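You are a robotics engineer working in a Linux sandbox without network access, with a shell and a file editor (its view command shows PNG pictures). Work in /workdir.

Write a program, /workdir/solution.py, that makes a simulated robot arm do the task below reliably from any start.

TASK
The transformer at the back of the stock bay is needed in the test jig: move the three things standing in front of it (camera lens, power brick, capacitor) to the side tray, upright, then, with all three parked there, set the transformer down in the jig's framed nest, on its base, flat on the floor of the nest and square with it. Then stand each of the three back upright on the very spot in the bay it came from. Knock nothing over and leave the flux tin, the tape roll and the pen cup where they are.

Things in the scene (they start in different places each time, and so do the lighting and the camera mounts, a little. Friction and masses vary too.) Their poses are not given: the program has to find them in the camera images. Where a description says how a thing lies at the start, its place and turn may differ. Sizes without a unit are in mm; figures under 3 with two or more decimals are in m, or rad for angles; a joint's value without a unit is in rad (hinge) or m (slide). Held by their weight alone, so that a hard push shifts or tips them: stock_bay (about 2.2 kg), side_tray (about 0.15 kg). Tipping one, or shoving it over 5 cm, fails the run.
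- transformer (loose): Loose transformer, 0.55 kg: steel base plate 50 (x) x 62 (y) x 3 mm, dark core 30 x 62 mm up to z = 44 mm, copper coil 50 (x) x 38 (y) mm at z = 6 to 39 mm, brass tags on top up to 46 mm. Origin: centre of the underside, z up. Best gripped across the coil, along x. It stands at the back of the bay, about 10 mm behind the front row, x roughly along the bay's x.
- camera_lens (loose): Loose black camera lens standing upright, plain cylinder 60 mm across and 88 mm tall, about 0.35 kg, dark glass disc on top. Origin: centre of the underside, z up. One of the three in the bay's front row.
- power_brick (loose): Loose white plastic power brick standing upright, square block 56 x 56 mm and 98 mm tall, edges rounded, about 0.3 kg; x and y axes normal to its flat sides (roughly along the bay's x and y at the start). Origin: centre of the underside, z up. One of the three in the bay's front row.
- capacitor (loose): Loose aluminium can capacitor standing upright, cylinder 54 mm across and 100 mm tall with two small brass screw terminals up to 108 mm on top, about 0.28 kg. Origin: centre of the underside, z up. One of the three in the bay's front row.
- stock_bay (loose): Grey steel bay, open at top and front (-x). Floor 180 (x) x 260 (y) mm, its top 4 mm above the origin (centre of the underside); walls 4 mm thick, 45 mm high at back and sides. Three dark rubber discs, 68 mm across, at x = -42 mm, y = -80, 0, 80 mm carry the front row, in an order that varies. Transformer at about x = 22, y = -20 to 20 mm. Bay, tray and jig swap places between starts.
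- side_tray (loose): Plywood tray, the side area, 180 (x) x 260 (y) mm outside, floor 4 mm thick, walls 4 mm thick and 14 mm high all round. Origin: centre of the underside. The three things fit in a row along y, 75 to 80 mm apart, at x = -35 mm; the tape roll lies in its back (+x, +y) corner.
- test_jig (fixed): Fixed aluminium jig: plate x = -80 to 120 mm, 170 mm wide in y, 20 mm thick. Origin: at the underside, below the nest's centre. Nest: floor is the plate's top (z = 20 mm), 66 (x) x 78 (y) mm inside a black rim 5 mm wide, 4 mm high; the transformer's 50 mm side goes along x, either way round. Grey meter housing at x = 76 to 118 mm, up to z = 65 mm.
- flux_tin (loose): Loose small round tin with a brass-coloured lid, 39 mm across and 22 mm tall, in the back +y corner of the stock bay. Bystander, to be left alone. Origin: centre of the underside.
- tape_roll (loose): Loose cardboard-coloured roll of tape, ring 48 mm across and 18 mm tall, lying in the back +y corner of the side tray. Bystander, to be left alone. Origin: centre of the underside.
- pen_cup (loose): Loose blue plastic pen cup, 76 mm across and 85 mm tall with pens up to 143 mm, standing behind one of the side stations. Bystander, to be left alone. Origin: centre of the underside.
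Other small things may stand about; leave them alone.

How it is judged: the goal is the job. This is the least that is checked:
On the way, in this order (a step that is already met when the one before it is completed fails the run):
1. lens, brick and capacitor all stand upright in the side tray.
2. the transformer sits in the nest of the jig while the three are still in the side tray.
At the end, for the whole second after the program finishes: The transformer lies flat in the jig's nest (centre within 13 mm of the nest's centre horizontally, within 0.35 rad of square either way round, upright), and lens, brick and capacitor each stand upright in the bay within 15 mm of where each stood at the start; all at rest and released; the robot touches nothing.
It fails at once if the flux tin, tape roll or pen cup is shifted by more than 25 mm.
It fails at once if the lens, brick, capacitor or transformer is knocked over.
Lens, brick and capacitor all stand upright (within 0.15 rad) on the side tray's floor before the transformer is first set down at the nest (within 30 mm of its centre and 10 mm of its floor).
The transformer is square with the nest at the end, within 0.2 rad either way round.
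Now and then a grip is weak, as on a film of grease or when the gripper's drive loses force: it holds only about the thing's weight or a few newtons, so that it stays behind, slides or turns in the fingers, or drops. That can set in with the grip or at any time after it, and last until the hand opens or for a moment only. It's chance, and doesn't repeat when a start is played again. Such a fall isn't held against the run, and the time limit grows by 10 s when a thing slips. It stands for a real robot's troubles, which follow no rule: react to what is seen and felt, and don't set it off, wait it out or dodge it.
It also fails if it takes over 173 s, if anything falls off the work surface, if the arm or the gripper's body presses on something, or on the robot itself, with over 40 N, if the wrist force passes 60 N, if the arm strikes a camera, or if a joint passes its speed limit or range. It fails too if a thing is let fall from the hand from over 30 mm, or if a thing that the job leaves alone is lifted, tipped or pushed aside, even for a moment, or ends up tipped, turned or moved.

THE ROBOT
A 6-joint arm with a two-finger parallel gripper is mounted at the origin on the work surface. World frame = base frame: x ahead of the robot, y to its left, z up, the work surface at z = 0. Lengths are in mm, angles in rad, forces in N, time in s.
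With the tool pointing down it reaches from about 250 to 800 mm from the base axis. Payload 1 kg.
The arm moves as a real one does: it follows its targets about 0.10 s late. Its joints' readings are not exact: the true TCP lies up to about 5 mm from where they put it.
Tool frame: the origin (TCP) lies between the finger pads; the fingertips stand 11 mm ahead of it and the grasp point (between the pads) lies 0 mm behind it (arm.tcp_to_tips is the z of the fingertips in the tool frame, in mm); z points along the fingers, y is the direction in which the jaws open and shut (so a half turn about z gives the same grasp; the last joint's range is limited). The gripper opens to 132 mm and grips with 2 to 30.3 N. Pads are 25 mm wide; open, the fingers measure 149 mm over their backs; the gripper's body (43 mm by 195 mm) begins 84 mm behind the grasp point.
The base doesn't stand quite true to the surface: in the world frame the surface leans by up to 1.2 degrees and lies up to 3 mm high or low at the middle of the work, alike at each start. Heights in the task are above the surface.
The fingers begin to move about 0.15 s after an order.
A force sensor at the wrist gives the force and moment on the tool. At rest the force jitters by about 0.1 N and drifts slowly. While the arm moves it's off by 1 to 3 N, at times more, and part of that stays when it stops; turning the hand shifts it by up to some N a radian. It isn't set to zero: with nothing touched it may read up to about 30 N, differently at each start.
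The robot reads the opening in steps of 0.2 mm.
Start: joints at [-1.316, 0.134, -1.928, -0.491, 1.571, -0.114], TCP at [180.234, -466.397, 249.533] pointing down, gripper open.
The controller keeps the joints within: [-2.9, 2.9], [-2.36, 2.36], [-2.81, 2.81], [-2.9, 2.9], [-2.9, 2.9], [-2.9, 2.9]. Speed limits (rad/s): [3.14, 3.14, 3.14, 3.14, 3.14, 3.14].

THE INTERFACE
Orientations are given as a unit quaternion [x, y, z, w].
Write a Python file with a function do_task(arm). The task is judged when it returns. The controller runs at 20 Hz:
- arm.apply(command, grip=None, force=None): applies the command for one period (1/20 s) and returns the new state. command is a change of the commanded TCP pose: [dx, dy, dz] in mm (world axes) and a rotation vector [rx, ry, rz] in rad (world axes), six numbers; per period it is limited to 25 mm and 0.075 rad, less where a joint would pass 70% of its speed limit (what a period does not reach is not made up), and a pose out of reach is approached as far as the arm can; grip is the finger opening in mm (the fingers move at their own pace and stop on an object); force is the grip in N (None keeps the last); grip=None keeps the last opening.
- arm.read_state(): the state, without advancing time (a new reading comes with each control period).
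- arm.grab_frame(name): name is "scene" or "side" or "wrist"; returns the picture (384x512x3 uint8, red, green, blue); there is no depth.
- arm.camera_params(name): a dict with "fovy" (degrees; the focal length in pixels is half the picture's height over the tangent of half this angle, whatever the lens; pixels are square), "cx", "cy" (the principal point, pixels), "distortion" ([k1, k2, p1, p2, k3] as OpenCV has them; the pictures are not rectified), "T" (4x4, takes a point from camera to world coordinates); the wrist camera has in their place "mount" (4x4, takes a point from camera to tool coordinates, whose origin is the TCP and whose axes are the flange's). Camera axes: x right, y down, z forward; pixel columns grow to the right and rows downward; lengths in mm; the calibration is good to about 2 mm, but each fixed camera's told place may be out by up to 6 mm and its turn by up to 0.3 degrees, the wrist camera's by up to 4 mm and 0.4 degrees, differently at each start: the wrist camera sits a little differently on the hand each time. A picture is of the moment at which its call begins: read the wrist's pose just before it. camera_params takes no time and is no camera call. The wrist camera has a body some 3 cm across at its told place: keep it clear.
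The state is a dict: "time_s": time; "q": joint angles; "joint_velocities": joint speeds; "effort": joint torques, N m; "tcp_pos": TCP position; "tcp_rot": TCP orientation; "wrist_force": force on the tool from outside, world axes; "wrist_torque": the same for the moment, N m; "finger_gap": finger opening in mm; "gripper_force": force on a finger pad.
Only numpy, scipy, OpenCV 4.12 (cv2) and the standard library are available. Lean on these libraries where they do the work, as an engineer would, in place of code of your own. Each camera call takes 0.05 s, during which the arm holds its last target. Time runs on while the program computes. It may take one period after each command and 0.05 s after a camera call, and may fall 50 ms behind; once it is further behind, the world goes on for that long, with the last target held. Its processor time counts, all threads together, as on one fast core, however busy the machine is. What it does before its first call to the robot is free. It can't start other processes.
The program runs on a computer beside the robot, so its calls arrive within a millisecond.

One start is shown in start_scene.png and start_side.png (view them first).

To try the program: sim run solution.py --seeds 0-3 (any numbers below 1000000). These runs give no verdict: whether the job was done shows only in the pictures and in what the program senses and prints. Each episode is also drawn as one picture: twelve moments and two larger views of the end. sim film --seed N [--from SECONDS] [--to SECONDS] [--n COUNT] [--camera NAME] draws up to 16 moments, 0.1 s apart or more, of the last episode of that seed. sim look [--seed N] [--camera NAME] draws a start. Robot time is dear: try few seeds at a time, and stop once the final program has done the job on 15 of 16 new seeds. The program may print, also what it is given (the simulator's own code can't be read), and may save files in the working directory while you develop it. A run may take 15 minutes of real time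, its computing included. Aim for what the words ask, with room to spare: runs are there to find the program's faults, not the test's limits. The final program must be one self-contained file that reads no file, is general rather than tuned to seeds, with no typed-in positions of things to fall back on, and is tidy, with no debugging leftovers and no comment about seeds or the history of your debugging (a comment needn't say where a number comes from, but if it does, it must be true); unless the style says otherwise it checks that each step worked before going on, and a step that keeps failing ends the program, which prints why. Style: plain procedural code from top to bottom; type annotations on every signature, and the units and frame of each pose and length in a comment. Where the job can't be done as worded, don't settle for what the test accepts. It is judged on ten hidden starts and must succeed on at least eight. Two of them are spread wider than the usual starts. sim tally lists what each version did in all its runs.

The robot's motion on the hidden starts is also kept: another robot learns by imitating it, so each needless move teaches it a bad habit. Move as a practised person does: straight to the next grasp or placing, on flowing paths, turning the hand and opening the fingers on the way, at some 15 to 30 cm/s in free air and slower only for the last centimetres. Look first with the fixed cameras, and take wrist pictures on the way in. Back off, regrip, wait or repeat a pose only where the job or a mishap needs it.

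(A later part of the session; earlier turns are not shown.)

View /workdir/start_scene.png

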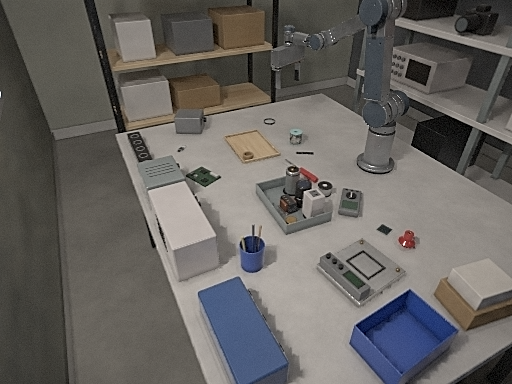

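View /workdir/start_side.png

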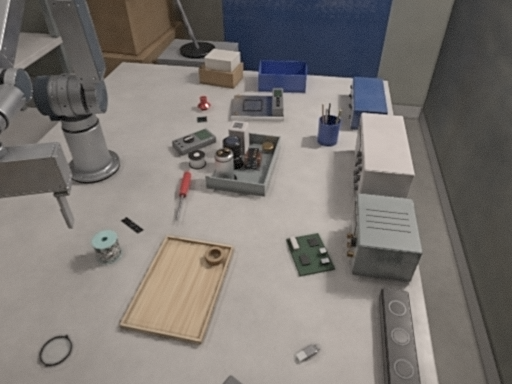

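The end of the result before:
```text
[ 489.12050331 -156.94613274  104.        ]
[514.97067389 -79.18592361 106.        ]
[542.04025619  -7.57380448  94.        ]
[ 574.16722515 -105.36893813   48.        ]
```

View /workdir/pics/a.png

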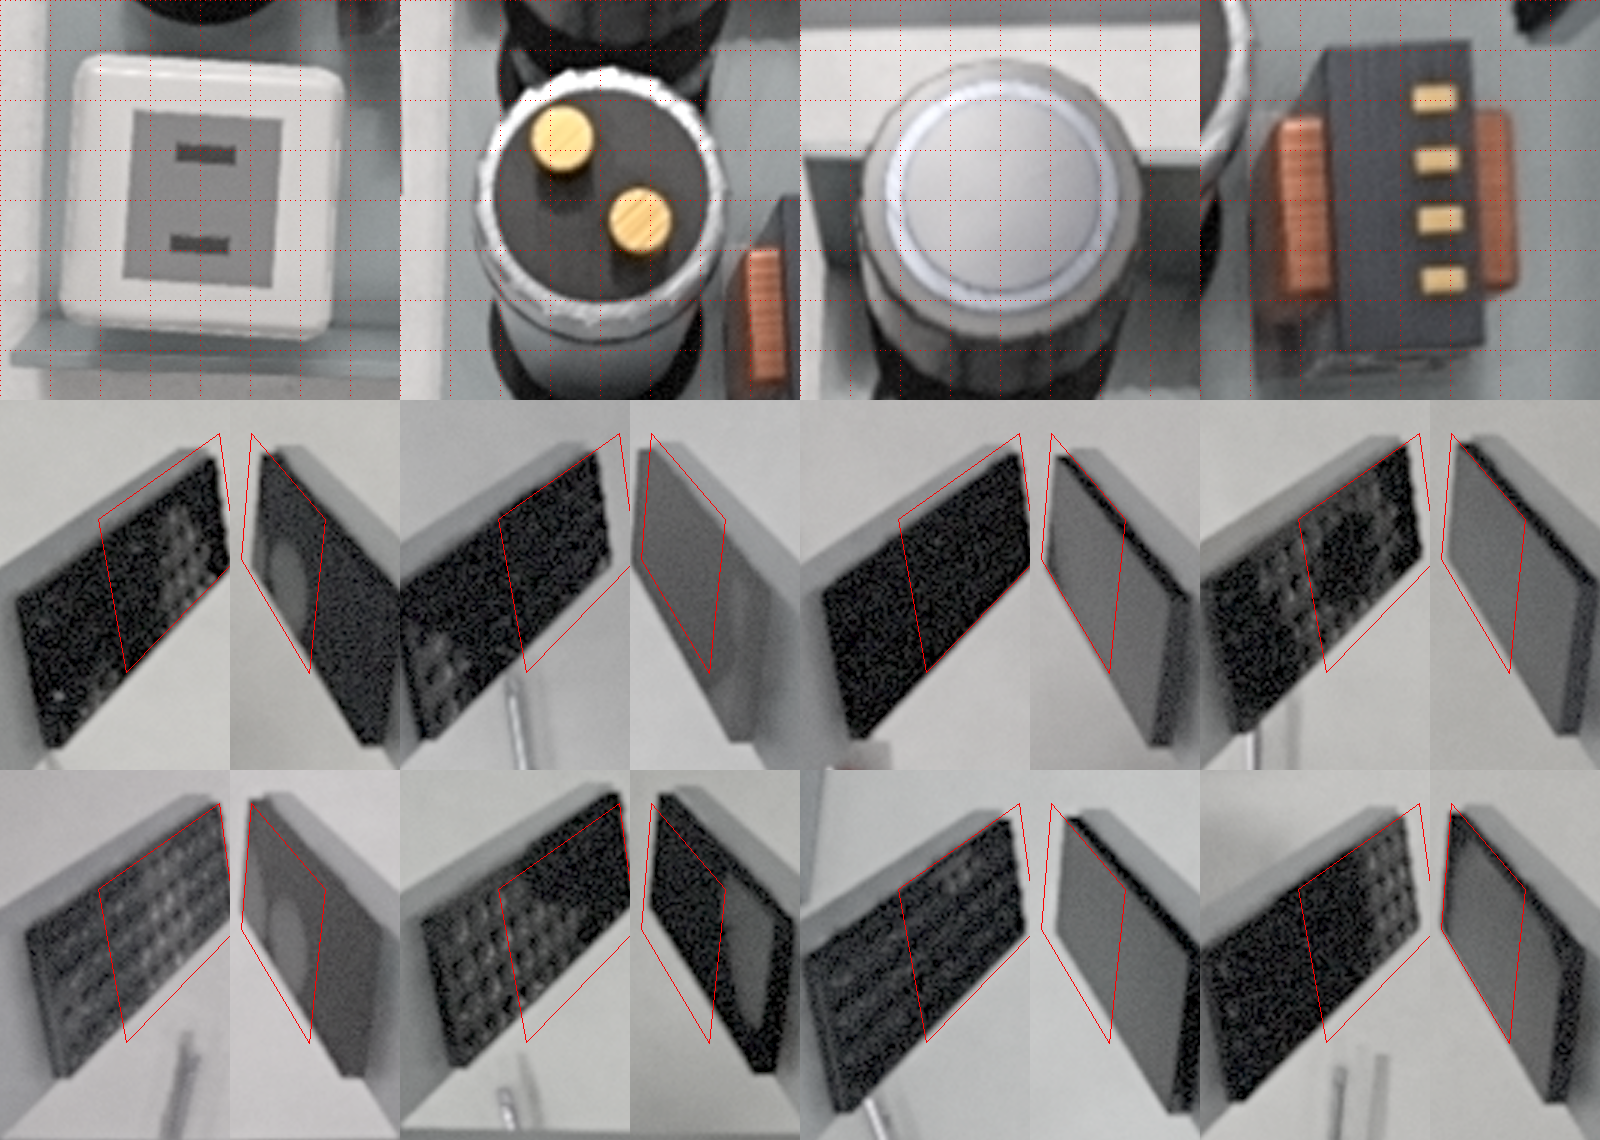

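```bash
cd /workdir; cat > vis.py <<'E'
from typing import Any, Callable, NamedTuple

import cv2
import numpy as np
from scipy.optimize import least_squares
from scipy.spatial.transform import Rotation

Array = np.ndarray

class Edges(NamedTuple):
    channel: str
    signed: bool
    points: Array
    tangents: Array

class View(NamedTuple):
    channels: dict
    clear: Array
    camera: dict
    pose: Array

def polyline(corners, spacing, signed=True, channel="grey"):
    points, tangents = [], []
    for a, b in corners:
        a, b = np.array(a, float), np.array(b, float)
        length = np.linalg.norm(b - a)
        n = max(2, round(length / spacing))
        points += [a + (b - a) * (i + 1) / (n + 1) for i in range(n)]
        tangents += [(b - a) / length] * n
    return Edges(channel, signed, np.array(points), np.array(tangents))

def rectangle(x0, x1, hy, z):
    c = [(x0, -hy, z), (x1, -hy, z), (x1, hy, z), (x0, hy, z)]
    return list(zip(c, c[1:] + c[:1]))

def reverse(s): return [(b, a) for a, b in s]

def circle(r, z, signed, x=0, y=0, n=36):
    a = np.linspace(0, 2 * np.pi, n, endpoint=False)
    return Edges("grey", signed, np.c_[x + r * np.cos(a), y + r * np.sin(a), np.full(n, z)], np.c_[-np.sin(a), np.cos(a), np.zeros(n)])

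MODELS = {
    "bay": [polyline(rectangle(-90, 90, 130, 45)[:3], 10), polyline(rectangle(-90, 90, 130, 2), 16)],
    "tray": [polyline(reverse(rectangle(-90, 90, 130, 12)), 10, channel="warm")],
    "jig": [polyline(rectangle(-38, 38, 44, 23) + reverse(rectangle(-33, 33, 39, 23)), 6),
            polyline([s for i, s in enumerate(rectangle(-80, 76, 85, 20)) if i != 1], 12, False)],
    "brick": [polyline(rectangle(-15.5, 15.5, 17.5, 98), 3), polyline(reverse(rectangle(-27.5, 27.5, 27.5, 96)), 9)],
    "capacitor": [circle(22.5, 100, True)],
    "lens": [circle(24, 88, False), circle(29, 88, False)],
    "transformer": [polyline(rectangle(-15, 15, 31, 44), 4, False),
                    polyline([((15, -19, 44), (15, 19, 44)), ((-15, 19, 44), (-15, -19, 44))], 4, channel="warm"),
                    polyline([((15, 19, 39), (25, 19, 39)), ((25, -19, 39), (15, -19, 39)), ((-25, 19, 39), (-15, 19, 39)), ((-15, -19, 39), (-25, -19, 39))], 3, channel="warm")],
}

def project(view, points):
    cam = view.camera
    local = (points - view.pose[:3, 3]) @ view.pose[:3, :3]
    xy = local[..., :2] / np.maximum(local[..., 2:], 1.0)
    r2 = np.minimum(xy[..., :1] ** 2 + xy[..., 1:] ** 2, 2.0)
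    focal = 192 / np.tan(np.radians(cam["fovy"]) / 2)
    return xy * (1 + cam["distortion"][0] * r2) * focal + [cam["cx"], cam["cy"]]

def sample(image, pixels):
    return cv2.remap(image, pixels.astype(np.float32), None, cv2.INTER_LINEAR)

def turn(yaw):
    c, s = np.cos(yaw), np.sin(yaw)
    return np.array([[c, -s, 0], [s, c, 0], [0, 0, 1]])

def to_world(pose, points): return points @ turn(pose[3]).T + pose[:3]

def make_view(image, camera, pose):
    rgb = cv2.GaussianBlur(image.astype(np.float32), (0, 0), 0.7)
    red, green, blue = cv2.split(cv2.log(rgb + 25))
    clear = np.zeros(red.shape, np.float32); clear[3:-3, 3:-3] = 1
    return View({"grey": (red + green + blue) / 3, "warm": 2 * (red - blue)}, clear, camera, pose)

def match_scores(view, model, centre, reach, step, yaws):
    cells = np.round(np.array(reach) / step).astype(int)
    scores = np.zeros((len(yaws), *(2 * cells + 1)), np.float32)
    for edges in model:
        rim = int(np.linalg.norm(edges.points[:, :2], axis=1).max() / step) + 2
        x, y = np.meshgrid(*[np.arange(-n - rim, n + rim + 1) * step for n in cells], indexing="ij")
        plane = np.dstack([x, y, edges.points[0, 2] + SLOPE[0] * x + SLOPE[1] * y]) + centre[:3]
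        pixels = project(view, plane)
        flat = sample(view.channels[edges.channel], pixels)
        slope = cv2.Sobel(flat, -1, 0, 1, scale=1 / 8) + 1j * cv2.Sobel(flat, -1, 1, 0, scale=1 / 8)
        power = 1 if edges.signed else 2
        field = (slope / np.hypot(np.abs(slope), 0.04)) ** power * cv2.erode(sample(view.clear, pixels), None)
        field = np.dstack([field.real, field.imag]).astype(np.float32)
        for score, yaw in zip(scores, yaws):
            at = np.round((edges.points @ turn(yaw).T)[:, :2] / step).astype(int) + rim
            normal = ((edges.tangents[:, 1] - 1j * edges.tangents[:, 0]) * np.exp(1j * yaw)) ** power
            template = np.zeros((2 * rim + 1, 2 * rim + 1, 2), np.float32)
            np.add.at(template, tuple(at.T), np.c_[normal.real, normal.imag])
            score += cv2.matchTemplate(field, template, cv2.TM_CCORR)
    return scores / sum(len(e.points) for e in model)
SLOPE = np.zeros(2)

def find_edges(view, model, pose, reach):
    out = []; seen = 0
    offsets = np.arange(-reach - 1, reach + 1.01, 0.5)
    for edges in model:
        at = project(view, to_world(pose, edges.points))
        along = project(view, to_world(pose, edges.points + edges.tangents)) - at
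        normal = np.c_[-along[:, 1], along[:, 0]] / np.linalg.norm(along, axis=1, keepdims=True)
        line = at[:, None] + offsets[:, None] * normal[:, None]
        profile = sample(view.channels[edges.channel], line)
        rise = profile[:, 2:] - profile[:, :-2]
        if not edges.signed: rise = np.abs(rise)
        left, mid, right = rise[:, :-2], rise[:, 1:-1], rise[:, 2:]
        merit = (mid >= left) * (mid > right) * (mid > 0.02) * np.sqrt(np.abs(mid)) * np.exp(-0.5 * (offsets[2:-2] / reach) ** 2)
        best = np.arange(len(at)), merit.argmax(axis=1)
        shift = offsets[2:-2][best[1]] + 0.25 * (right - left)[best] / np.maximum((2 * mid - left - right)[best], 1e-6)
        visible = sample(view.clear, line).min(axis=1) > 0.99
        seen += visible.sum()
        out.append(np.c_[edges.points, at + shift[:, None] * normal, normal][visible & (merit[best] > 0)])
    return np.vstack(out), seen

def misfit(pose, views, matches, prior, trust):
    parts = [((project(v, to_world(pose, m[:, :3])) - m[:, 3:5]) * m[:, 5:]).sum(axis=1) for v, m in zip(views, matches)]
    return np.concatenate(parts + [(pose - prior) * trust])

def refine(views, model, guess, z_trust):
    pose = guess
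    for reach in (4, 2.5, 1.5):
        matches, seen = zip(*[find_edges(v, model, pose, reach) for v in views])
        fit = least_squares(misfit, pose, loss="soft_l1", f_scale=0.5, x_scale=[1, 1, 1, 0.02], max_nfev=5,
                            args=(views, matches, guess, np.array([0.02, 0.02, z_trust, 1.0])))
        pose = fit.x
    return pose, (np.abs(fit.fun[:-4]) < 1).sum() / max(sum(seen), 20)

def tool_frame(s):
    M = np.eye(4); M[:3, :3] = Rotation.from_quat(s['tcp_rot']).as_matrix(); M[:3, 3] = s['tcp_pos']; return M
E
cat > t1.py <<'E'
from vis import *
import pickle,time
np.set_printoptions(precision=2,suppress=True,linewidth=170)
cv2.setNumThreads(1)
res=[];ims=[]
for s in range(16):
    o=pickle.load(open(f'd/s{s}.pkl','rb')); t=time.process_time()
    V=[make_view(o[n][1][0],o[n][0],o[n][0]['T']) for n in('scene','side')]
    I=[o[n][1][0].copy() for n in('scene','side')]
    for k in('bay','tray','jig'):
        yaws=np.arange(-.8,.81,.08); c=np.array([540,0,0.]); reach=(240,600); step=4
        S=sum(np.array([cv2.dilate(a,None) for a in match_scores(v,MODELS[k],c,reach,step,yaws)]) for v in V)/2
        a,i,j=np.unravel_index(S.argmax(),S.shape); g=np.r_[c[:2]+np.array([i,j])*step-reach,0,yaws[a]]
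        b=S.max(); S[:,max(0,i-8):i+9,max(0,j-8):j+9]=0
        p,q=refine(V,MODELS[k],g,.02)
        print(s,k,g,round(float(b),2),round(float(S.max()),2),p,round(q,2)); res.append((s,k,p))
        for v,im in zip(V,I):
            for e in MODELS[k]:
                for u in project(v,to_world(p,e.points)).round().astype(int): cv2.circle(im,tuple(map(int,u)),0,(0,255,0))
    ims.append(np.hstack([I[0][100:320,170:450],I[1][70:290,100:330]]))
print(time.process_time()-t)
pickle.dump(res,open('d/res.pkl','wb'))
for k in('bay','tray','jig'):
    P=np.array([p for _,kk,p in res if kk==k]); A=np.c_[P[:,0]-540,P[:,1],np.ones(16)]; x=np.linalg.lstsq(A,P[:,2])[0]; print(k,x*[1000,1000,1],(A@x-P[:,2]).std())
cv2.imwrite('pics/a.png',np.vstack([np.hstack(ims[i:i+3]) for i in range(0,15,3)])[...,::-1])
E
python3 t1.py
```

View /workdir/pics/a.png

```text
0 bay [ 488.   -416.      0.     -0.56] 0.48 0.33 [ 491.85 -412.38   -1.1    -0.58] 0.53
0 tray [500.   376.     0.     0.08] 0.75 0.68 [504.74 381.03  -0.85   0.08] 0.81
0 jig [600.   -56.     0.    -0.24] 0.75 0.35 [603.21 -56.4   -1.67  -0.25] 0.8
1 bay [476.   216.     0.     0.08] 0.46 0.4 [475.96 217.25  -6.24   0.1 ] 0.49
1 tray [ 564. -272.    0.   -0.] 0.89 0.59 [ 564.7  -269.47   -1.47   -0.04] 0.98
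1 jig [664. 112.   0.  -0.] 0.52 0.36 [663.39 103.53  -8.43   0.01] 0.85
2 bay [568.   -92.     0.    -0.32] 0.48 0.42 [558.06 -90.86  -6.57  -0.32] 0.52
2 tray [476.   296.     0.    -0.16] 0.77 0.69 [469.72 289.88 -14.25  -0.15] 0.74
2 jig [ 504.   -416.      0.     -0.16] 0.67 0.33 [ 508.14 -418.07   -2.76   -0.18] 0.73
3 bay [508. 252.   0.  -0.] 0.44 0.43 [504.22 258.97  -5.04   0.03] 0.49
3 tray [ 564.   -384.      0.     -0.16] 0.88 0.58 [ 563.49 -375.14   -9.29   -0.13] 0.68
3 jig [ 604. -116.    0.   -0.] 0.68 0.37 [ 605.22 -115.98   -3.33    0.01] 0.91
4 bay [544.    68.     0.    -0.32] 0.56 0.49 [541.81  70.44  -4.38  -0.31] 0.58
4 tray [484.   424.     0.    -0.08] 0.71 0.6 [494.55 431.99   7.68  -0.12] 0.82
4 jig [ 452. -436.    0.   -0.] 0.55 0.28 [ 458.01 -437.84    8.8    -0.01] 0.85
5 bay [ 544.   -328.      0.     -0.16] 0.59 0.4 [ 548.63 -325.82   -0.98   -0.19] 0.5
5 tray [668.    44.     0.    -0.16] 0.91 0.63 [665.22  47.11  -0.85  -0.16] 0.75
5 jig [536.   376.     0.    -0.16] 0.61 0.31 [534.49 375.19  -6.52  -0.13] 0.78
6 bay [ 504.   -380.      0.      0.08] 0.58 0.5 [ 503.91 -381.1    -4.62    0.07] 0.59
6 tray [628.    -8.     0.    -0.08] 0.9 0.62 [628.85  -1.1   -2.56  -0.08] 0.94
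6 jig [576.   424.     0.     0.16] 0.55 0.35 [574.72 421.86 -11.22   0.17] 0.92
7 bay [ 540.   -320.      0.      0.16] 0.51 0.42 [ 543.97 -322.76    0.29    0.13] 0.41
7 tray [512.   248.     0.     0.08] 0.78 0.56 [506.29 254.93 -11.17   0.11] 0.9
7 jig [592.   -28.     0.    -0.08] 0.74 0.35 [592.84 -29.18  -2.78  -0.12] 0.74
8 bay [504.    28.     0.    -0.08] 0.5 0.46 [503.94  28.66  -3.39  -0.06] 0.52
8 tray [ 388.   -332.      0.     -0.08] 0.83 0.52 [ 389.92 -328.09    1.9    -0.05] 0.8
8 jig [452.   316.     0.    -0.16] 0.53 0.4 [442.61 310.37 -13.4   -0.14] 0.82
9 bay [ 512.   -440.      0.     -0.24] 0.47 0.37 [ 513.32 -432.54   -2.56   -0.21] 0.54
9 tray [604.   316.     0.     0.16] 0.7 0.63 [599.97 309.88 -18.72   0.15] 0.73
9 jig [632.   -92.     0.    -0.24] 0.65 0.34 [630.41 -94.34  -6.05  -0.22] 0.97
10 bay [ 476.  -240.     0.    -0.4] 0.43 0.37 [ 478.22 -239.53    0.33   -0.39] 0.46
10 tray [464.   376.     0.     0.08] 0.68 0.59 [455.8  369.59 -15.82   0.12] 0.6
10 jig [640.     8.     0.    -0.08] 0.67 0.33 [638.95   5.67  -4.57  -0.08] 0.76
11 bay [572.   120.     0.     0.16] 0.45 0.42 [577.63 110.24  -2.41   0.17] 0.42
11 tray [ 536.   -420.      0.     -0.16] 0.78 0.54 [ 545.04 -419.94    8.25   -0.13] 0.98
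11 jig [436. 436.   0.  -0.] 0.64 0.33 [432.27 433.34  -9.81   0.01] 0.91
12 bay [ 476.   -368.      0.     -0.48] 0.51 0.44 [ 478.01 -363.52   -2.94   -0.45] 0.41
12 tray [496.   424.     0.    -0.16] 0.8 0.7 [504.57 428.79   0.96  -0.16] 0.55
12 jig [640. 104.   0.  -0.] 0.72 0.34 [637.42 101.85  -6.93   0.02] 0.76
13 bay [ 496.   -344.      0.      0.24] 0.48 0.41 [ 500.61 -343.44    1.23    0.25] 0.53
13 tray [468.   324.     0.    -0.16] 0.78 0.58 [464.62 332.35 -11.68  -0.19] 0.98
13 jig [556.   -12.     0.     0.16] 0.68 0.36 [557.34 -10.1   -3.92   0.15] 0.95
14 bay [ 560.   -432.      0.      0.08] 0.44 0.43 [ 559.62 -425.79   -1.51    0.08] 0.41
14 tray [ 564.   -412.      0.      0.08] 0.85 0.56 [ 557.   -403.84  -11.81    0.08] 0.7
14 jig [656.   -32.     0.    -0.24] 0.52 0.33 [655.32 -39.29  -8.9   -0.23] 0.83
15 bay [660. 136.   0.  -0.] 0.48 0.48 [661.1  136.19  -6.38  -0.01] 0.58
15 tray [ 492.   -204.      0.     -0.08] 0.89 0.55 [ 493.46 -199.07   -6.03   -0.06] 0.88
15 jig [412.   380.     0.     0.16] 0.54 0.43 [405.47 374.13 -14.57   0.16] 0.86
1.0442790319999986
bay [-6.19 -6.04 -3.92] 1.8281342032981969
tray [-2.99 -5.42 -5.11] 7.754911922724393
jig [ -5.41 -16.95  -4.92] 3.086754506185053
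```

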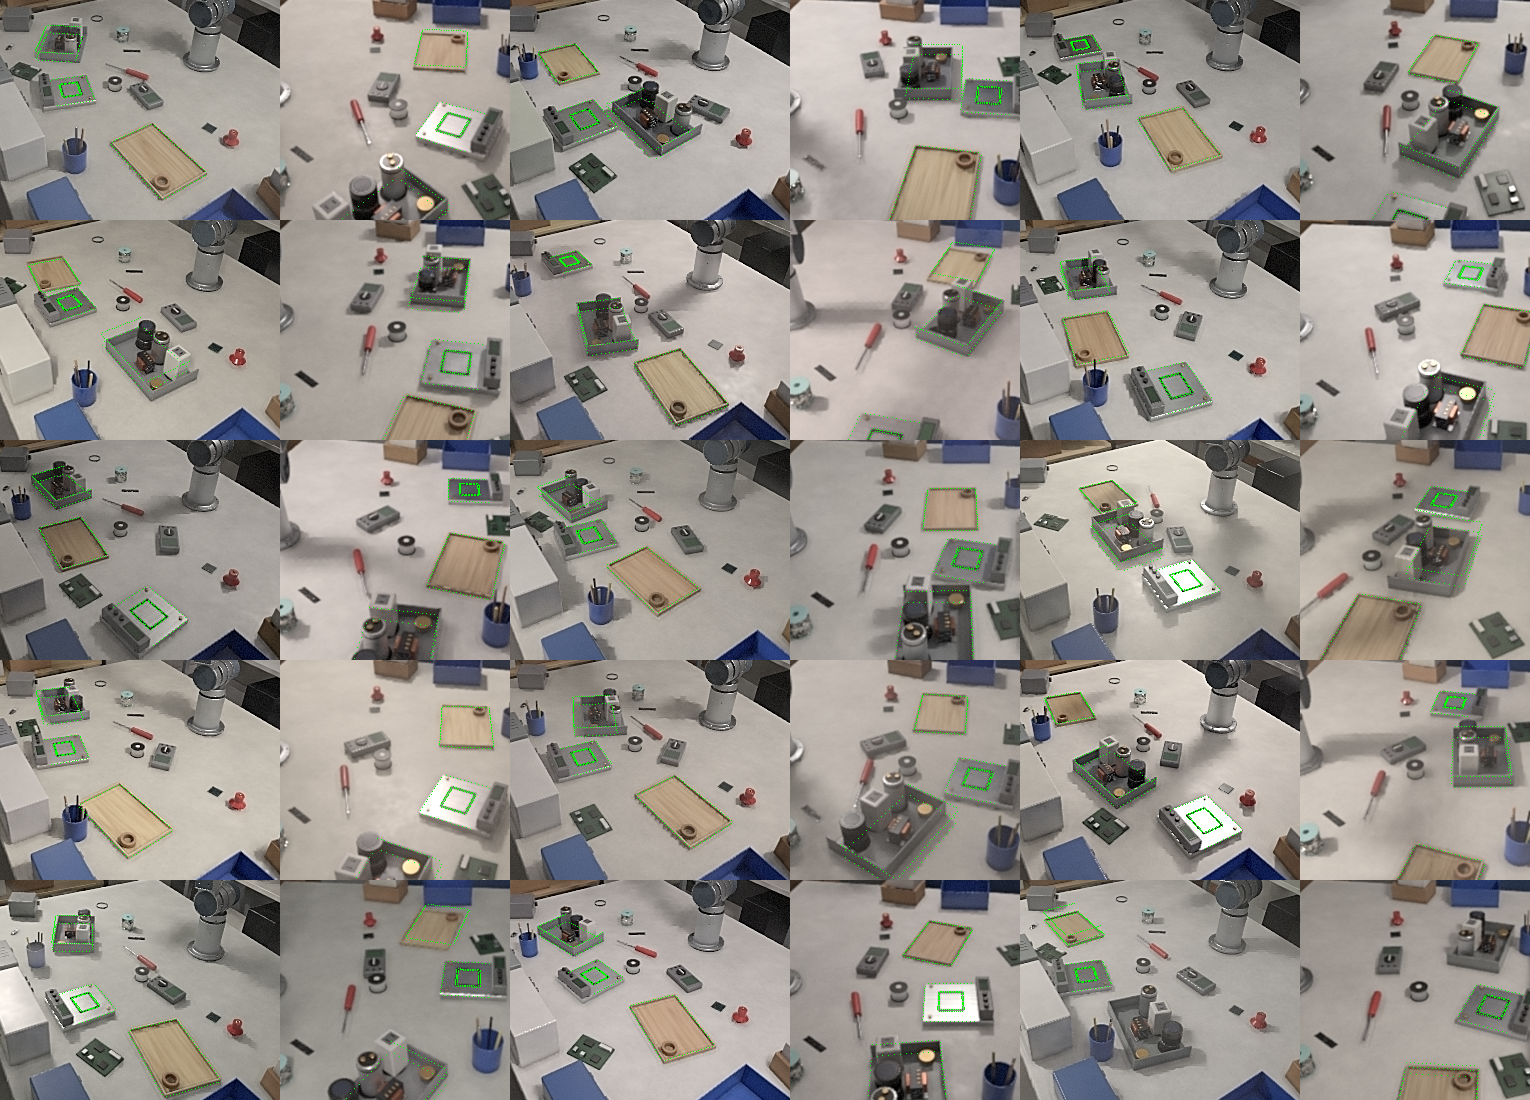

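```bash
cd /workdir; python3 - <<'E'
s=open('vis.py').read()
s=s.replace("    tangents: Array\n","    tangents: Array\n    side: int = 0\n")
s=s.replace('signed=True, channel="grey"):','signed=True, channel="grey", side=0):').replace("np.array(points), np.array(tangents))","np.array(points), np.array(tangents), side)")
a=s.index('    "bay"');b=s.index('    "jig"')
s=s[:a]+'''    "bay": [polyline(rectangle(-90, 90, 130, 45)[:3], 10, True, "red", -1), polyline(rectangle(-90, 90, 130, 0), 10, True, "red", 1)],
    "tray": [polyline(reverse(rectangle(-90, 90, 130, 14)), 10, True, "warm", 1), polyline(reverse(rectangle(-90, 90, 130, 0)), 10, True, "warm", -1)],
'''+s[b:]
s=s.replace('"warm": 2 * (red - blue)','"red": red, "warm": 2 * (red - blue)')
s=s.replace('''        for score, yaw in zip(scores, yaws):''','''        if edges.side:
            sight = view.pose[:3, 3] - plane
            field *= (edges.side * (slope.real * sight[..., 0] + slope.imag * sight[..., 1]) > 0)[..., None]
        for score, yaw in zip(scores, yaws):''')
s=s.replace('''        seen += visible''','''        sight = (view.pose[:3, 3] - pose[:3]) @ turn(pose[3]) - edges.points
        visible &= edges.side * np.cross(sight, edges.tangents)[:, 2] >= 0
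        seen += visible''')
s+='''
TABLE=np.eye(4); TABLE[:3,:3]=Rotation.from_rotvec([-0.016,0.005,0]).as_matrix(); TABLE[2,3]=-0.5
B2T=np.linalg.inv(TABLE)
'''
open('vis.py','w').write(s)
E
sed -i "s/o\[n\]\[0\]\['T'\]/B2T@o[n][0]['T']/" t1.py; python3 t1.py
cat > t2.py <<'E'
from vis import *
import pickle,time
np.set_printoptions(precision=2,suppress=True,linewidth=170)
def pads(g,w=11.5):
    h=g/2
    return [polyline([((w,h,11),(-w,h,11)),((-w,h,11),(-12.5,h,-40)),((-w,-h,11),(w,-h,11)),((-12.5,-h,-40),(-w,-h,11)),((w,h+8,11),(w,h,11)),((w,-h,11),(w,-h-8,11))],2)]
L=[]
for s in range(16):
    o=pickle.load(open(f'd/s{s}.pkl','rb')); q,ims=o['wrist']
    v=make_view(ims[0],q,q['mount']); best=None
    for sg in(1,-1):
        m=pads(131.9); m=[m[0]._replace(tangents=m[0].tangents*sg)]
        p=np.zeros(4)
        for _ in range(2): p,ql=refine([v],m,p,.02)
        print(s,sg,p,round(ql,2),end=' ')
        if best is None or ql>best[0]: best=(ql,p)
    print()
    im=cv2.resize(ims[0],None,fx=3,fy=3,interpolation=cv2.INTER_CUBIC)
    for u in (project(v,to_world(best[1],m[0].points))*3+1).round().astype(int): cv2.circle(im,tuple(map(int,u)),1,(255,0,0))
    L.append(np.hstack([im[630:1000,120:350],im[630:1000,1010:1180]]))
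cv2.imwrite('pics/b.png',np.vstack([np.hstack(L[:4]),np.hstack(L[4:8])])[...,::-1])
p,sh,log=pickle.load(open('d/p1.pkl','rb'))
V=[make_view(im,p,B2T@tool_frame(s)@p['mount']) for s,im in sh]
for k,g,ix in [('bay',[556,-92,0,-.32],[1,2,3,0,6]),('brick',[489,-157,4,-.37],[1,2,3,0,6]),('capacitor',[515,-79,4,0],[1,2,3,0,6]),('lens',[542,-7,4,0],[1,2,3]),('transformer',[574,-105,2,-.26],[1,2,3]),('tray',[470,294,0,-.15],[4,5]),('jig',[508,-418,0,-.18],[7,8])]:
    g=np.array(g,float)
    for i in ix+[ix]:
        vs=[V[j] for j in np.atleast_1d(i)]; t=time.process_time()
        a,q=refine(vs,MODELS[k],g,.02); t=time.process_time()-t; a,q=refine(vs,MODELS[k],a,.02); print(k,i,a,round(q,2),round(t,3))
E
python3 t2.py
```

View /workdir/pics/b.png

```text
0 bay [ 476.   -404.      0.     -0.56] 0.27 0.21 [ 474.57 -400.3    -4.44   -0.59] 0.79
0 tray [496.   376.     0.     0.08] 0.42 0.28 [499.01 372.56   0.18   0.09] 0.69
0 jig [600.   -60.     0.    -0.24] 0.78 0.33 [603.   -55.9    0.11  -0.25] 0.81
1 bay [472.   208.     0.     0.08] 0.26 0.22 [474.48 213.62  -4.71   0.11] 0.72
1 tray [ 560. -268.    0.   -0.] 0.44 0.27 [ 564.17 -263.68   -3.25   -0.04] 0.86
1 jig [660. 104.   0.  -0.] 0.68 0.35 [662.83 102.64  -4.98   0.01] 0.92
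2 bay [564.   -96.     0.    -0.32] 0.29 0.24 [558.27 -90.31  -4.88  -0.33] 0.85
2 tray [472.   296.     0.    -0.16] 0.44 0.27 [472.38 294.88  -5.2   -0.16] 0.77
2 jig [ 508.   -420.      0.     -0.16] 0.54 0.3 [ 508.01 -418.32   -6.47   -0.17] 0.74
3 bay [500.   288.     0.     0.08] 0.26 0.21 [500.24 290.83  -7.59   0.03] 0.85
3 tray [ 568.   -376.      0.     -0.08] 0.43 0.3 [ 571.49 -377.16    0.16   -0.12] 0.85
3 jig [ 600. -116.    0.   -0.] 0.73 0.39 [ 605.1  -116.29   -1.81    0.01] 0.95
4 bay [544.    68.     0.    -0.32] 0.31 0.21 [548.35  69.32   0.7   -0.3 ] 0.92
4 tray [480.   416.     0.    -0.08] 0.35 0.3 [479.79 415.88  -2.52  -0.12] 0.88
4 jig [ 452. -440.    0.   -0.] 0.72 0.28 [ 457.89 -438.23    4.52   -0.01] 0.88
5 bay [ 540.   -328.      0.     -0.16] 0.3 0.21 [ 541.18 -325.24   -3.97   -0.19] 0.65
5 tray [664.    48.     0.    -0.16] 0.45 0.29 [667.46  52.25   4.12  -0.17] 0.71
5 jig [532.   376.     0.    -0.16] 0.62 0.3 [534.04 375.48   2.15  -0.11] 0.81
6 bay [ 512.   -380.      0.      0.08] 0.29 0.22 [ 513.35 -373.41   -3.04    0.06] 0.77
6 tray [624.    -4.     0.    -0.08] 0.43 0.32 [627.98   0.84  -1.44  -0.07] 0.88
6 jig [572.   416.     0.     0.16] 0.64 0.33 [574.92 421.68  -0.59   0.17] 0.9
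7 bay [ 536.   -308.      0.      0.16] 0.29 0.2 [ 540.74 -308.48   -6.75    0.13] 0.66
7 tray [504.   260.     0.     0.08] 0.43 0.26 [504.98 260.07  -2.58   0.12] 0.89
7 jig [592.   -32.     0.    -0.16] 0.71 0.35 [592.79 -29.62   0.17  -0.12] 0.75
8 bay [492.   -24.     0.    -0.08] 0.28 0.24 [499.61 -21.47  -3.06  -0.05] 0.81
8 tray [ 388.   -320.      0.     -0.08] 0.37 0.27 [ 386.9  -322.08   -4.48   -0.05] 0.9
8 jig [444.   308.     0.    -0.16] 0.6 0.29 [442.43 309.84  -5.84  -0.13] 0.84
9 bay [ 508.   -428.      0.     -0.16] 0.24 0.18 [ 512.57 -430.58   -6.66   -0.2 ] 0.82
9 tray [596.   304.     0.     0.16] 0.41 0.25 [599.83 308.73  -5.26   0.15] 0.73
9 jig [628.   -96.     0.    -0.24] 0.69 0.35 [630.26 -94.67  -4.03  -0.21] 0.99
10 bay [ 476.  -244.     0.    -0.4] 0.26 0.2 [ 478.21 -238.9    -2.11   -0.36] 0.73
10 tray [452.   372.     0.     0.08] 0.39 0.25 [456.28 368.51  -3.79   0.11] 0.7
10 jig [640.     4.     0.    -0.08] 0.66 0.34 [638.79   6.09  -1.44  -0.08] 0.77
11 bay [572.   112.     0.     0.16] 0.29 0.25 [573.74 108.93   0.9    0.17] 0.6
11 tray [ 540.   -416.      0.     -0.16] 0.43 0.29 [ 543.84 -415.22    1.13   -0.13] 0.94
11 jig [428. 432.   0.  -0.] 0.71 0.29 [432.33 433.1   -0.06   0.01] 0.89
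12 bay [ 484.   -332.      0.     -0.48] 0.28 0.21 [ 482.7  -329.87    1.33   -0.47] 0.71
12 tray [488.   412.     0.    -0.16] 0.45 0.33 [489.16 417.21  -2.62  -0.15] 0.55
12 jig [640. 100.   0.  -0.] 0.69 0.36 [637.32 101.38  -1.49   0.02] 0.75
13 bay [ 500.   -352.      0.      0.24] 0.3 0.21 [ 499.02 -343.29   -1.48    0.25] 0.93
13 tray [460.   340.     0.    -0.16] 0.44 0.27 [462.81 337.69  -3.16  -0.18] 0.74
13 jig [552.   -12.     0.     0.16] 0.73 0.34 [557.25 -10.42  -1.01   0.16] 0.97
14 bay [588.   292.     0.    -0.16] 0.26 0.2 [590.29 292.98  -7.78  -0.16] 0.9
14 tray [ 564.   -404.      0.      0.08] 0.44 0.27 [ 557.54 -403.61   -9.6     0.08] 0.74
14 jig [656.   -36.     0.    -0.24] 0.56 0.3 [654.59 -40.84  -7.14  -0.22] 0.95
15 bay [660. 128.   0.  -0.] 0.3 0.23 [660.51 133.06  -2.24   0.  ] 0.85
15 tray [ 488.   -200.      0.     -0.08] 0.44 0.27 [ 492.15 -194.13   -7.15   -0.06] 0.82
15 jig [404.   372.     0.     0.16] 0.58 0.34 [404.58 372.65  -7.94   0.16] 0.93
1.3793635509999973
bay [ 4.12 -1.8  -3.63] 2.8031200302017205
tray [19.84  1.73 -2.61] 2.8940545495404226
jig [-1.75 -1.26 -2.13] 3.3819492679388183
0 1 [ 0.05  0.8  -4.32 -0.01] 0.95 0 -1 [  3.62  -0.38 -12.67  -0.02] 0.55 
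1 1 [ 0.54  0.99 10.   -0.01] 0.17 1 -1 [-4.57  2.38  7.96  0.01] 0.33 
2 1 [-0.83  0.29 -1.99  0.01] 0.95 2 -1 [ 2.66 -1.17 -2.77 -0.02] 0.38 
3 1 [ 2.21 -0.36 -4.43 -0.  ] 0.95 3 -1 [ 4.55  8.3  -0.17  0.11] 0.07 
4 1 [ 2.74 -0.23  0.42 -0.  ] 0.95 4 -1 [-3.24  0.67 -4.2  -0.01] 0.11 
5 1 [-0.06  0.84 -1.5   0.  ] 0.29 5 -1 [-0.35  1.49 -6.64 -0.01] 0.23 
6 1 [ 1.86  0.81 -5.58 -0.  ] 0.95 6 -1 [-0.24  0.25  0.   -0.01] 0.01 
7 1 [ 1.82 -1.23 -3.7   0.  ] 0.94 7 -1 [3.39 5.19 7.93 0.1 ] 0.25 
8 1 [ 1.21 -1.24 -3.37  0.01] 0.93 8 -1 [ 0.56  1.   -2.69  0.01] 0.46 
9 1 [ 1.88  1.31 -3.27  0.  ] 0.96 9 -1 [-2.47 -9.21 12.74 -0.02] 0.24 
10 1 [ 1.38  1.72 -0.78  0.04] 0.46 10 -1 [-0.25 -0.81 -0.61  0.  ] 0.37 
11 1 [-1.21  1.09 -0.9   0.01] 0.9 11 -1 [ 3.23 -0.84 -0.26 -0.02] 0.32 
12 1 [ 0.72  0.23 -1.93 -0.01] 0.49 12 -1 [ 20.12 -12.59   7.26  -0.39] 0.15 
13 1 [ 1.74  1.76 -3.96  0.  ] 0.94 13 -1 [ 0.19 -1.1  -2.17  0.02] 0.26 
14 1 [ 0.34  0.45 -3.18  0.  ] 0.96 14 -1 [ 1.42  9.14 -3.78  0.13] 0.24 
15 1 [ 1.34 -0.04 -5.65 -0.01] 0.15 15 -1 [ 2.39 -1.01 -0.52  0.01] 0.11 
bay 1 [559.65 -93.64  -8.55  -0.33] 0.81 0.008
bay 2 [559.87 -94.29  -5.15  -0.33] 0.79 0.007
bay 3 [559.89 -93.94  -7.62  -0.33] 0.76 0.007
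bay 0 [552.97 -99.18   3.49  -0.32] 0.7 0.007
bay 6 [547.62 -96.05   5.12  -0.27] 0.33 0.006
bay [1, 2, 3, 0, 6] [559.33 -93.87  -5.72  -0.33] 0.42 0.023
brick 1 [ 488.67 -158.22    1.42   -0.36] 0.84 0.006
brick 2 [ 489.09 -158.84    2.09   -0.37] 0.84 0.006
brick 3 [ 488.84 -158.45    1.66   -0.36] 0.88 0.006
brick 0 [ 490.79 -156.91    1.37   -0.38] 0.87 0.007
brick 6 [ 489.65 -156.69    0.78   -0.36] 0.88 0.007
brick [1, 2, 3, 0, 6] [ 489.12 -158.31    4.18   -0.36] 0.81 0.02
capacitor 1 [515.84 -75.64  -6.1    0.  ] 1.0 0.006
capacitor 2 [515.99 -76.9   -0.43  -0.01] 1.0 0.005
capacitor 3 [515.92 -76.19  -3.78   0.  ] 1.0 0.005
capacitor 0 [522.57 -67.65 -10.92   0.05] 1.0 0.005
capacitor 6 [517.96 -68.18  -7.77   0.04] 0.89 0.005
capacitor [1, 2, 3, 0, 6] [515.41 -77.99   3.23  -0.15] 0.86 0.016
lens 1 [543.31  -2.96   0.73   0.06] 0.97 0.007
lens 2 [543.54  -4.17   3.24  -0.01] 0.99 0.007
lens 3 [543.61  -2.87   0.86   0.01] 0.97 0.007
lens [1, 2, 3] [542.73  -5.49   5.32   0.1 ] 0.95 0.015
transformer 1 [ 575.34 -104.77    2.09   -0.24] 0.86 0.008
transformer 2 [ 575.67 -105.2     3.11   -0.26] 0.82 0.007
transformer 3 [ 574.73 -105.4     5.01   -0.25] 0.8 0.007
transformer [1, 2, 3] [ 575.07 -105.2     4.01   -0.25] 0.83 0.015
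tray 4 [469.23 290.73   3.53  -0.16] 0.73 0.007
tray 5 [469.03 295.52  -5.42  -0.14] 0.57 0.008
tray [4, 5] [469.13 292.15  -5.97  -0.14] 0.51 0.011
jig 7 [ 504.88 -424.49    0.48   -0.18] 0.88 0.006
jig 8 [ 506.77 -416.84   -0.27   -0.18] 0.44 0.006
jig [7, 8] [ 505.59 -420.37    1.94   -0.17] 0.54 0.011
```

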